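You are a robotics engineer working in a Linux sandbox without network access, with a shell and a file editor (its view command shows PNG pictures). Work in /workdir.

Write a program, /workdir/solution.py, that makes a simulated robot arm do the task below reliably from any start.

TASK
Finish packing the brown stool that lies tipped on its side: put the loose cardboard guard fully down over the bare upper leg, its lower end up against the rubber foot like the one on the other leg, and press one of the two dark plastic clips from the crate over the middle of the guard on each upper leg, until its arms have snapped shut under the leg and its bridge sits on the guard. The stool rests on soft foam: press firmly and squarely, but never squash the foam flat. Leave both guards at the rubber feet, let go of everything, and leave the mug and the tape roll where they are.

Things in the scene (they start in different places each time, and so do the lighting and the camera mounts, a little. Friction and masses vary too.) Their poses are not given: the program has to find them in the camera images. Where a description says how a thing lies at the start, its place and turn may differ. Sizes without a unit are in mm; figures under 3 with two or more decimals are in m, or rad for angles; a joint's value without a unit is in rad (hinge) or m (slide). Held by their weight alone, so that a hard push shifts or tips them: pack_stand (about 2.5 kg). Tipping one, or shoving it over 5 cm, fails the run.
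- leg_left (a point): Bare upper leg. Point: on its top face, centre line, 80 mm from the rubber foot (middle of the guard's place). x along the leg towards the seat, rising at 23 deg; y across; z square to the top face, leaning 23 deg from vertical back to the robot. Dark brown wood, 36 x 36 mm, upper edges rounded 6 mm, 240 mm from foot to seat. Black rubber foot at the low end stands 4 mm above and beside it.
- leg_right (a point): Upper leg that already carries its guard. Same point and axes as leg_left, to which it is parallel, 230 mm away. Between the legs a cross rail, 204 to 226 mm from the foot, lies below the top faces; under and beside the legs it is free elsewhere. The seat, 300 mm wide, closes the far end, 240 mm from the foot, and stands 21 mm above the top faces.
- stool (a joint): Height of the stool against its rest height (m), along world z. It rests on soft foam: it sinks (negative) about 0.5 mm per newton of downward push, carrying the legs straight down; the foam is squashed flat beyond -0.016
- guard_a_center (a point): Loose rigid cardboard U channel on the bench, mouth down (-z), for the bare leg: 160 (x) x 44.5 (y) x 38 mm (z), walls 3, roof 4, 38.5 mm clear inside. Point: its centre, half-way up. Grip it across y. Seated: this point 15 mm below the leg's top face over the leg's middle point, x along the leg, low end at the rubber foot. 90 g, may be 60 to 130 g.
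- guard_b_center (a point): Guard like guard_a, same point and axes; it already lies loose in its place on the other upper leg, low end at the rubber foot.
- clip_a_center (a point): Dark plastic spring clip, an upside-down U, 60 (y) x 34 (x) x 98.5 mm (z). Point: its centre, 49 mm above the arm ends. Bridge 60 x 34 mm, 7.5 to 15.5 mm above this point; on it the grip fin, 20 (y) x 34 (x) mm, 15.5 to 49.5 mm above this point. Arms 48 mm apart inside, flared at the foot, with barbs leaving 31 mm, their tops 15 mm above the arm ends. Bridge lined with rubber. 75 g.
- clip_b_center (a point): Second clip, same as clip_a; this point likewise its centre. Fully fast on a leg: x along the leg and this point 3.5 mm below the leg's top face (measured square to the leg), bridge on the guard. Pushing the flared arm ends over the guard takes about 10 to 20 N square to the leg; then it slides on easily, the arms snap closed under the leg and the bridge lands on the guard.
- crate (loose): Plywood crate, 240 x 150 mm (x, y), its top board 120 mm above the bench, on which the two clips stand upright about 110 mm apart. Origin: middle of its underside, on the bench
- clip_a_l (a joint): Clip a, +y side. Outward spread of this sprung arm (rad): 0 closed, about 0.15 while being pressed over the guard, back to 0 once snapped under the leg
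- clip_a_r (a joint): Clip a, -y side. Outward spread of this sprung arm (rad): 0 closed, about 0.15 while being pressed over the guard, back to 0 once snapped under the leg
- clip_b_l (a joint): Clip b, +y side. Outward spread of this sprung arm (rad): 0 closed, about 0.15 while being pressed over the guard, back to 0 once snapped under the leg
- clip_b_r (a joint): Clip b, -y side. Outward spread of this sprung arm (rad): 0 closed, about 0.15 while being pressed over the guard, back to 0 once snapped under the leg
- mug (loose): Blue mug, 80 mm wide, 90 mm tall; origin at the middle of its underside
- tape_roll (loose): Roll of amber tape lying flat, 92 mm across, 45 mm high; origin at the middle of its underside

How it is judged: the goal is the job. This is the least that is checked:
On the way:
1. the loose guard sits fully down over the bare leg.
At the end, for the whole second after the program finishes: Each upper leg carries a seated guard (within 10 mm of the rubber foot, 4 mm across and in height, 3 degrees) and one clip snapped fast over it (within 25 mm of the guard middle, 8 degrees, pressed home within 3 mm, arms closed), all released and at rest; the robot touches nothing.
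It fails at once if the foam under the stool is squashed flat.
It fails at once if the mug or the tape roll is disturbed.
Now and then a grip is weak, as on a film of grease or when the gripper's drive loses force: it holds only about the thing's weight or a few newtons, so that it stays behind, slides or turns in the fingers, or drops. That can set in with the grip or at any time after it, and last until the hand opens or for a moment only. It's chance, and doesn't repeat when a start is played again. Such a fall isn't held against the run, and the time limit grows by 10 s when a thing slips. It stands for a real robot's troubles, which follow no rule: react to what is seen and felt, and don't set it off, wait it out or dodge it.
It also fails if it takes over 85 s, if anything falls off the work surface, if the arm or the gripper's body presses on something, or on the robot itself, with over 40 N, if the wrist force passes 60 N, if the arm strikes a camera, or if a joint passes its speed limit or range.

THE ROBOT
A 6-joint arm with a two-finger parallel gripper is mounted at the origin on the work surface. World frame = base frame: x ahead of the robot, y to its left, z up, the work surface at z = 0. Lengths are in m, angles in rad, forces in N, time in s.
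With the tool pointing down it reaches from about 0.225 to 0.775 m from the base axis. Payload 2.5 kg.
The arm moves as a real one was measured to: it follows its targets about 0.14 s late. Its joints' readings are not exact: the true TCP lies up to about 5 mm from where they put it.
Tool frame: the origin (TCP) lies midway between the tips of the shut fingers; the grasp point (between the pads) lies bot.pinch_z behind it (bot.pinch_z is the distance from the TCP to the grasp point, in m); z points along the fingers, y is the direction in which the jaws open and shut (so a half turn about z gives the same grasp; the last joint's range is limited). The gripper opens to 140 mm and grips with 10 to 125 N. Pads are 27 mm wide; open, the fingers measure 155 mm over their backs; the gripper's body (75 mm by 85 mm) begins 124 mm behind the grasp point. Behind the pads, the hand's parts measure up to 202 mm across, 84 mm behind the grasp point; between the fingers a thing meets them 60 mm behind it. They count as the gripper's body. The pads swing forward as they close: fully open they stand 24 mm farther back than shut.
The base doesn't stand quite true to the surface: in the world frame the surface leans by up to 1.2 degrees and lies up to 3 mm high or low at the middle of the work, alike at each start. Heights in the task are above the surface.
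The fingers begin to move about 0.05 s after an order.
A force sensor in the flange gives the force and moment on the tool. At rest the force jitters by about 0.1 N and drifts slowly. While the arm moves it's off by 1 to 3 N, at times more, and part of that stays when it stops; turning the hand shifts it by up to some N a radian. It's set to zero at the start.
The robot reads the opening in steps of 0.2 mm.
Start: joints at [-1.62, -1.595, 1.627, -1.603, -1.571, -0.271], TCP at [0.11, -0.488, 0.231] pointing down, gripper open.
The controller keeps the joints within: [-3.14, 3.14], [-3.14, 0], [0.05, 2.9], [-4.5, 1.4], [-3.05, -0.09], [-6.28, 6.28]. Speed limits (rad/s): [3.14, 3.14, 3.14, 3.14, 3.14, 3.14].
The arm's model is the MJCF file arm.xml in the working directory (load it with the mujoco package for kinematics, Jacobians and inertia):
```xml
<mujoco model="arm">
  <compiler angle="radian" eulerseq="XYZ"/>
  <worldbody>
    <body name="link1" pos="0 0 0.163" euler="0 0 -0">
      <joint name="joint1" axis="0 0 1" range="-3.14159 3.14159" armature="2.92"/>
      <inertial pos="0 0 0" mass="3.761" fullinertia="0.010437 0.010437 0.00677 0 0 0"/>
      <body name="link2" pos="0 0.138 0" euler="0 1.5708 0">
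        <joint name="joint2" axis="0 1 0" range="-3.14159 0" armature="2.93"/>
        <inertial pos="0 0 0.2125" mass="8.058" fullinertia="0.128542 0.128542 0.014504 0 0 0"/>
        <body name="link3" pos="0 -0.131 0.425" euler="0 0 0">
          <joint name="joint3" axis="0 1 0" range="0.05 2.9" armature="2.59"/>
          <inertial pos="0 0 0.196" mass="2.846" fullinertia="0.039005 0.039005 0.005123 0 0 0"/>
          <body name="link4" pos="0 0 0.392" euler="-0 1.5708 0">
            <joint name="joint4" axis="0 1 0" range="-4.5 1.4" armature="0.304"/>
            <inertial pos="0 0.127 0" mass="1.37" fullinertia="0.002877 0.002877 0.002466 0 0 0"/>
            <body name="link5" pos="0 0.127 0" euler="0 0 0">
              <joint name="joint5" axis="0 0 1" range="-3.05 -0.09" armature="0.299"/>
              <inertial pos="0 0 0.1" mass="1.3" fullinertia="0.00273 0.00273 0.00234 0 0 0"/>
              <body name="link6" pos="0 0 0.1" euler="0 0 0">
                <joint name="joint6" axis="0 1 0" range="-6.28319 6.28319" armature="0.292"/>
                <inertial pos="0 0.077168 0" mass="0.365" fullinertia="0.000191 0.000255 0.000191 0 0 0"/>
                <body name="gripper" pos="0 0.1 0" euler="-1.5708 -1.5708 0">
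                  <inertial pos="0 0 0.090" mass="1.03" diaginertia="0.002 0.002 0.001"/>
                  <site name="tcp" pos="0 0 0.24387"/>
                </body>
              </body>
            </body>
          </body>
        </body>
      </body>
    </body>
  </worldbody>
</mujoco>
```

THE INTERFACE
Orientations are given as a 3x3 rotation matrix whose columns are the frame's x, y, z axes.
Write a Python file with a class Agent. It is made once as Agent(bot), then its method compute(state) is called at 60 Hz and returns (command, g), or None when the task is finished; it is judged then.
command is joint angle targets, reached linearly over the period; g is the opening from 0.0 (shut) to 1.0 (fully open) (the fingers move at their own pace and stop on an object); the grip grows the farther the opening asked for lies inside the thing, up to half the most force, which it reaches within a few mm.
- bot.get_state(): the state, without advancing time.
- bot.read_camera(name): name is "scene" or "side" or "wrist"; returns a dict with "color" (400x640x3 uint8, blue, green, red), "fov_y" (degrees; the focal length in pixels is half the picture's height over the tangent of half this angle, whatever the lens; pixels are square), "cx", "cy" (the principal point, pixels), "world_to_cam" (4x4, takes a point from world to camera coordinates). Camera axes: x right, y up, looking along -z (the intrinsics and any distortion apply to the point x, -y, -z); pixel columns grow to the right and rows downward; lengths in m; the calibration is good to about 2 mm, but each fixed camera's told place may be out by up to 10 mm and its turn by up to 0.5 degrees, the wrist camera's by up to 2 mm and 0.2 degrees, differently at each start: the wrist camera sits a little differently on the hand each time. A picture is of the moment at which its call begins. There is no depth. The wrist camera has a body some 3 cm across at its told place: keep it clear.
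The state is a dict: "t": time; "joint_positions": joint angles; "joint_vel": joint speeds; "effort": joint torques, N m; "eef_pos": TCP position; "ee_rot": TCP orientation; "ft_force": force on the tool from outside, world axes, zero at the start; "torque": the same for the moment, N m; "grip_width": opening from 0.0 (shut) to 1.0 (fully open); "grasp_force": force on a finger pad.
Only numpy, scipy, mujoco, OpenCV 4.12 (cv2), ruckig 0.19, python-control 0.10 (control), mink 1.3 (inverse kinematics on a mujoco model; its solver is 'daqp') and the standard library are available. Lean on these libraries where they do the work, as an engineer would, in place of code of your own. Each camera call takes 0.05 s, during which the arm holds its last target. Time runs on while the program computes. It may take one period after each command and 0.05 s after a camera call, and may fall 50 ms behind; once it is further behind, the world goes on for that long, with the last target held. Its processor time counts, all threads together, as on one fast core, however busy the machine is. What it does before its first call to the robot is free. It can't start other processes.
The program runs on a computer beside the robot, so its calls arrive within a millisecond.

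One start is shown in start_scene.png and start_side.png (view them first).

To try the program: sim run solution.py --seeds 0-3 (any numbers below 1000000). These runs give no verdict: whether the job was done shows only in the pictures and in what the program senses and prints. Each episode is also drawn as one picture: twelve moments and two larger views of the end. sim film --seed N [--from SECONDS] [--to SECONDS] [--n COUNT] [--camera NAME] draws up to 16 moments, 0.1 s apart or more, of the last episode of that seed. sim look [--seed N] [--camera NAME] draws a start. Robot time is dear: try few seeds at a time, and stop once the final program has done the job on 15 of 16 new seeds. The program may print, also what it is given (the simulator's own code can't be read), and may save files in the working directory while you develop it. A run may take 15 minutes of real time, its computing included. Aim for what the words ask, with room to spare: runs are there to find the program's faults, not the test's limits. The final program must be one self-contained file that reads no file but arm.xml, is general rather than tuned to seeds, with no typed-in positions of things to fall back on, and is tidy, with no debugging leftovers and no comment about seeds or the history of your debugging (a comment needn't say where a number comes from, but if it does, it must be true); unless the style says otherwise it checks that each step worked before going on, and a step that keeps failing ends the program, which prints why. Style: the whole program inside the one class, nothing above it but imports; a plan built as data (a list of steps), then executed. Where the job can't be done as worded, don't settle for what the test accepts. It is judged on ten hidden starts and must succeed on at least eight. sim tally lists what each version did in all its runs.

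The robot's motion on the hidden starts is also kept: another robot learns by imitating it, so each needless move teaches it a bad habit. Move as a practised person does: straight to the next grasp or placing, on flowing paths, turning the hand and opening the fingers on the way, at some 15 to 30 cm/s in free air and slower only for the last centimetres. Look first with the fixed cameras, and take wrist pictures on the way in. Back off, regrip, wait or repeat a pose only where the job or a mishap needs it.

View /workdir/start_scene.png

View /workdir/start_side.png

```bash
cd /workdir; ls -la; sim --help; sim run --help; sim film --help; sim look --help; nproc; python -c "import sys; print(sys.version)"
```

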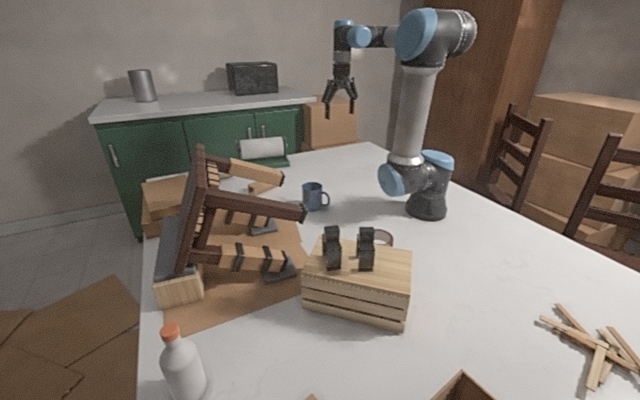

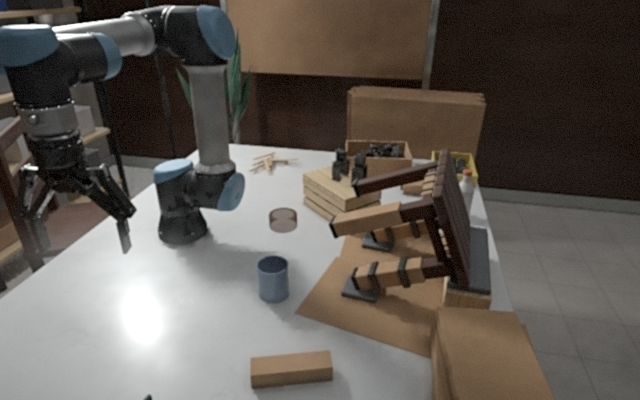

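```text
total 732
drwxr-xr-x  3 agent agent   4096 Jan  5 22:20 .
drwxr-xr-x 23 root  root    4096 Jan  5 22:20 ..
-rw-r--r--  1 agent agent   1910 Jan  1  1970 arm.xml
drwxr-xr-x  2 agent agent   4096 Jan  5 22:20 pics
-rw-r--r--  1 agent agent 371630 Jan  1  1970 start_scene.png
-rw-r--r--  1 agent agent 358165 Jan  1  1970 start_side.png
usage: sim [-h] {run,look,film,tally} ...

positional arguments:
  {run,look,film,tally}

options:
  -h, --help            show this help message and exit
usage: sim run [-h] [--seeds SEEDS] [--film] program

positional arguments:
  program

options:
  -h, --help     show this help message and exit
  --seeds SEEDS
  --film
usage: sim film [-h] [--seed SEED] [--from START] [--to STOP] [--n N]
                [--camera CAMERA]

options:
  -h, --help       show this help message and exit
  --seed SEED
  --from START
  --to STOP
  --n N
  --camera CAMERA
usage: sim look [-h] [--seed SEED] [--camera CAMERA]

options:
  -h, --help       show this help message and exit
  --seed SEED
  --camera CAMERA
4
3.13.15 (main, Aug  5 2026, 12:25:43) [GCC 15.3.0]
```

```bash
cd /workdir; ls pics; time sim look --seed 1; sim look --seed 2 --camera wrist; sim look --seed 2 --camera side; ls -la pics; sim tally; pip list 2>/dev/null
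```

```text
picture: /workdir/pics/look_1.png
picture: /workdir/pics/look_2.png
picture: /workdir/pics/look_3.png
total 996
drwxr-xr-x 2 agent agent   4096 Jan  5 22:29 .
drwxr-xr-x 3 agent agent   4096 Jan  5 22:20 ..
-rw-r--r-- 1 agent agent 364620 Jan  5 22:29 look_1.png
-rw-r--r-- 1 agent agent 304906 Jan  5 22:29 look_2.png
-rw-r--r-- 1 agent agent 335391 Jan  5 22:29 look_3.png
no runs yet

real	0m1.947s
user	0m0.028s
sys	0m0.008s
```

View /workdir/pics/look_1.png

View /workdir/pics/look_2.png

View /workdir/pics/look_3.png

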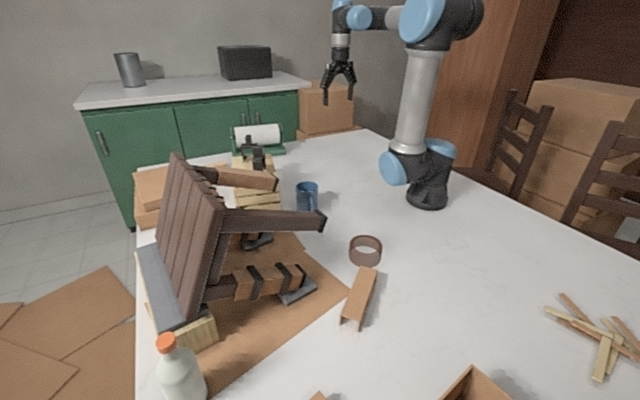

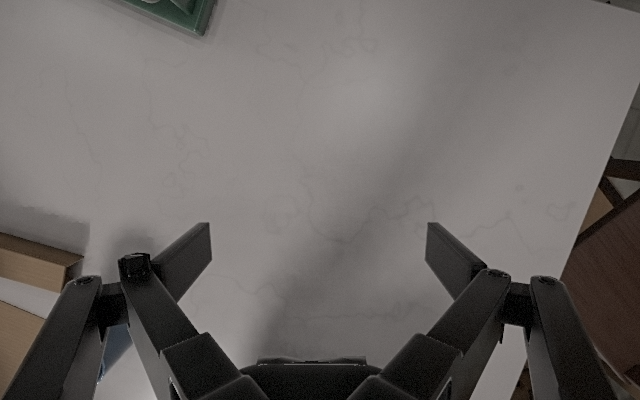

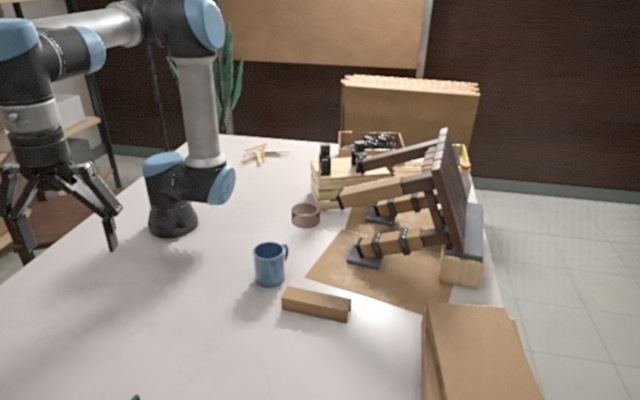

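```bash
cd /workdir; mkdir -p dev data; cat > dev/cap0.py <<'E'
import numpy as np, pickle, glob
class Agent:
    def __init__(s,bot):
        s.bot=bot
    def compute(s,st):
        d={n:s.bot.read_camera(n) for n in('scene','side','wrist')}
        d['state']=st
        k=len(glob.glob('/workdir/data/s_*.pkl'))
        import os,time
        pickle.dump(d,open('data/s_%d.pkl'%int(abs(d['scene']['world_to_cam'][0][3])*1e7),'wb'))
        np.set_printoptions(precision=4,suppress=True)
        print(int(abs(d['scene']['world_to_cam'][0][3])*1e7), s.bot.pinch_z, st, [a for a in dir(s.bot) if a[0]!='_'])
        for n in('scene','side','wrist'):
            print(n,{k:v for k,v in d[n].items() if k not in('color','world_to_cam')}); print(np.linalg.inv(d[n]['world_to_cam']))
        return None
E
time sim run dev/cap0.py --seeds 0-1; ls data pics
```

```text
seed 0: ran (1.45 s)
  peaks (forces smoothed over 0.04 s; joint_speed as a share of its limit): {'wrist_N': 0.02, 'joint_speed': 0.0}
  printed:
    3995005 0.0188 {'t': 0.0, 'joint_positions': array([-1.6203, -1.5945,  1.6272, -1.6035, -1.5708, -0.2713]), 'joint_vel': array([ 0.0003, -0.0002, -0.0014,  0.0007, -0.0013,  0.0002]), 'effort': array([ -0.1992, -21.7233, -23.7611,  -2.686 ,  -0.0003,   0.0023]), 'eef_pos': array([ 0.11  , -0.4878,  0.2312]), 'ee_rot': array([[ 0.22  , -0.9755, -0.    ],
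           [-0.9755, -0.22  ,  0.    ],
           [-0.    ,  0.    , -1.    ]]), 'ft_force': array([0., 0., 0.]), 'torque': array([-0.    , -0.0007,  0.0004]), 'grasp_force': 0.0, 'grip_width': 1.0000214285714286} ['IKError', 'get_state', 'pinch_z', 'read_camera']
    scene {'fov_y': 67.89045789936561, 'cx': 319.98590054857027, 'cy': 194.4534144643384}
    [[-0.8945 -0.2236  0.3872  0.7919]
     [ 0.4465 -0.4911  0.748   0.6596]
     [ 0.0229  0.8419  0.5391  0.6253]
     [ 0.      0.      0.      1.    ]]
    side {'fov_y': 50.92491113218791, 'cx': 316.830934786775, 'cy': 205.83940216889135}
    [[ 0.978  -0.0983  0.1842  0.6682]
     [ 0.2087  0.4293 -0.8787 -1.03  ]
     [ 0.0073  0.8978  0.4404  0.6479]
     [ 0.      0.      0.      1.    ]]
    wrist {'fov_y': 63.30367581603649, 'cx': 322.6301457522969, 'cy': 196.35778841706332}
    [[-0.9754  0.2149  0.049   0.1221]
     [-0.2204 -0.9508 -0.2176 -0.5613]
     [-0.0002 -0.2231  0.9748  0.4553]
     [ 0.      0.      0.      1.    ]]
seed 1: ran (1.45 s)
  peaks (forces smoothed over 0.04 s; joint_speed as a share of its limit): {'wrist_N': 0.02, 'joint_speed': 0.0}
  printed:
    3977198 0.0188 {'t': 0.0, 'joint_positions': array([-1.6203, -1.5945,  1.6272, -1.6035, -1.5708, -0.2713]), 'joint_vel': array([-0.0002,  0.0001, -0.0013,  0.0009, -0.0002,  0.0008]), 'effort': array([ -0.1979, -21.7311, -23.7582,  -2.6851,   0.0063,   0.0055]), 'eef_pos': array([ 0.11  , -0.4878,  0.2312]), 'ee_rot': array([[ 0.22  , -0.9755, -0.    ],
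           [-0.9755, -0.22  , -0.    ],
           [ 0.    ,  0.    , -1.    ]]), 'ft_force': array([0., 0., 0.]), 'torque': array([0.0079, 0.0053, 0.003 ]), 'grasp_force': 0.0, 'grip_width': 1.0000214285714286} ['IKError', 'get_state', 'pinch_z', 'read_camera']
    scene {'fov_y': 67.89045789936561, 'cx': 319.98590054857027, 'cy': 194.4534144643384}
    [[-0.8858 -0.2299  0.4032  0.7963]
     [ 0.4637 -0.4728  0.7493  0.6402]
     [ 0.0184  0.8507  0.5254  0.5827]
     [ 0.      0.      0.      1.    ]]
    side {'fov_y': 50.92491113218791, 'cx': 316.830934786775, 'cy': 205.83940216889135}
    [[ 0.9811 -0.0643  0.1823  0.6679]
     [ 0.1915  0.4515 -0.8715 -1.0164]
     [-0.0263  0.8899  0.4553  0.6631]
     [ 0.      0.      0.      1.    ]]
    wrist {'fov_y': 63.30367581603649, 'cx': 322.6301457522969, 'cy': 196.35778841706332}
    [[-0.9754  0.2149  0.049   0.1221]
     [-0.2204 -0.9508 -0.2176 -0.5613]
     [-0.0002 -0.2231  0.9748  0.4553]
     [ 0.      0.      0.      1.    ]]
2 run
data:
s_3977198.pkl
s_3995005.pkl

pics:
look_1.png
look_2.png
look_3.png

real	0m3.447s
user	0m0.029s
sys	0m0.000s
```

```bash
cd /workdir; rm data/*; cat > dev/cap0.py <<'E'
import numpy as np, pickle
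class Agent:
    def __init__(s,bot):
        s.bot=bot
    def compute(s,st):
        d={n:s.bot.read_camera(n) for n in('scene','side','wrist')}
        d['state']=st
        k=int(abs(d['scene']['world_to_cam'][0][3])*1e7)
        pickle.dump(d,open('data/s_%d.pkl'%k,'wb'))
        print('ID',k)
        return None
E
sim run dev/cap0.py --seeds 0-15 > out.txt; python - <<'E'
import re,os,pickle,cv2,numpy as np
t=open('out.txt').read()
for s,k in re.findall(r'seed (\d+):.*?ID (\d+)',t,re.S): os.rename(f'data/s_{k}.pkl',f'data/start{s}.pkl')
D=[pickle.load(open(f'data/start{s}.pkl','rb')) for s in range(16)]
for n in('scene','side'):
    x0=100 if n=='scene' else 130
    cv2.imwrite(f'pics/m_{n}.png',np.vstack([np.hstack([D[r*4+c][n]['color'][100:400,x0:x0+420] for c in range(4)]) for r in range(4)]))
E
```

View /workdir/pics/m_scene.png

View /workdir/pics/m_side.png

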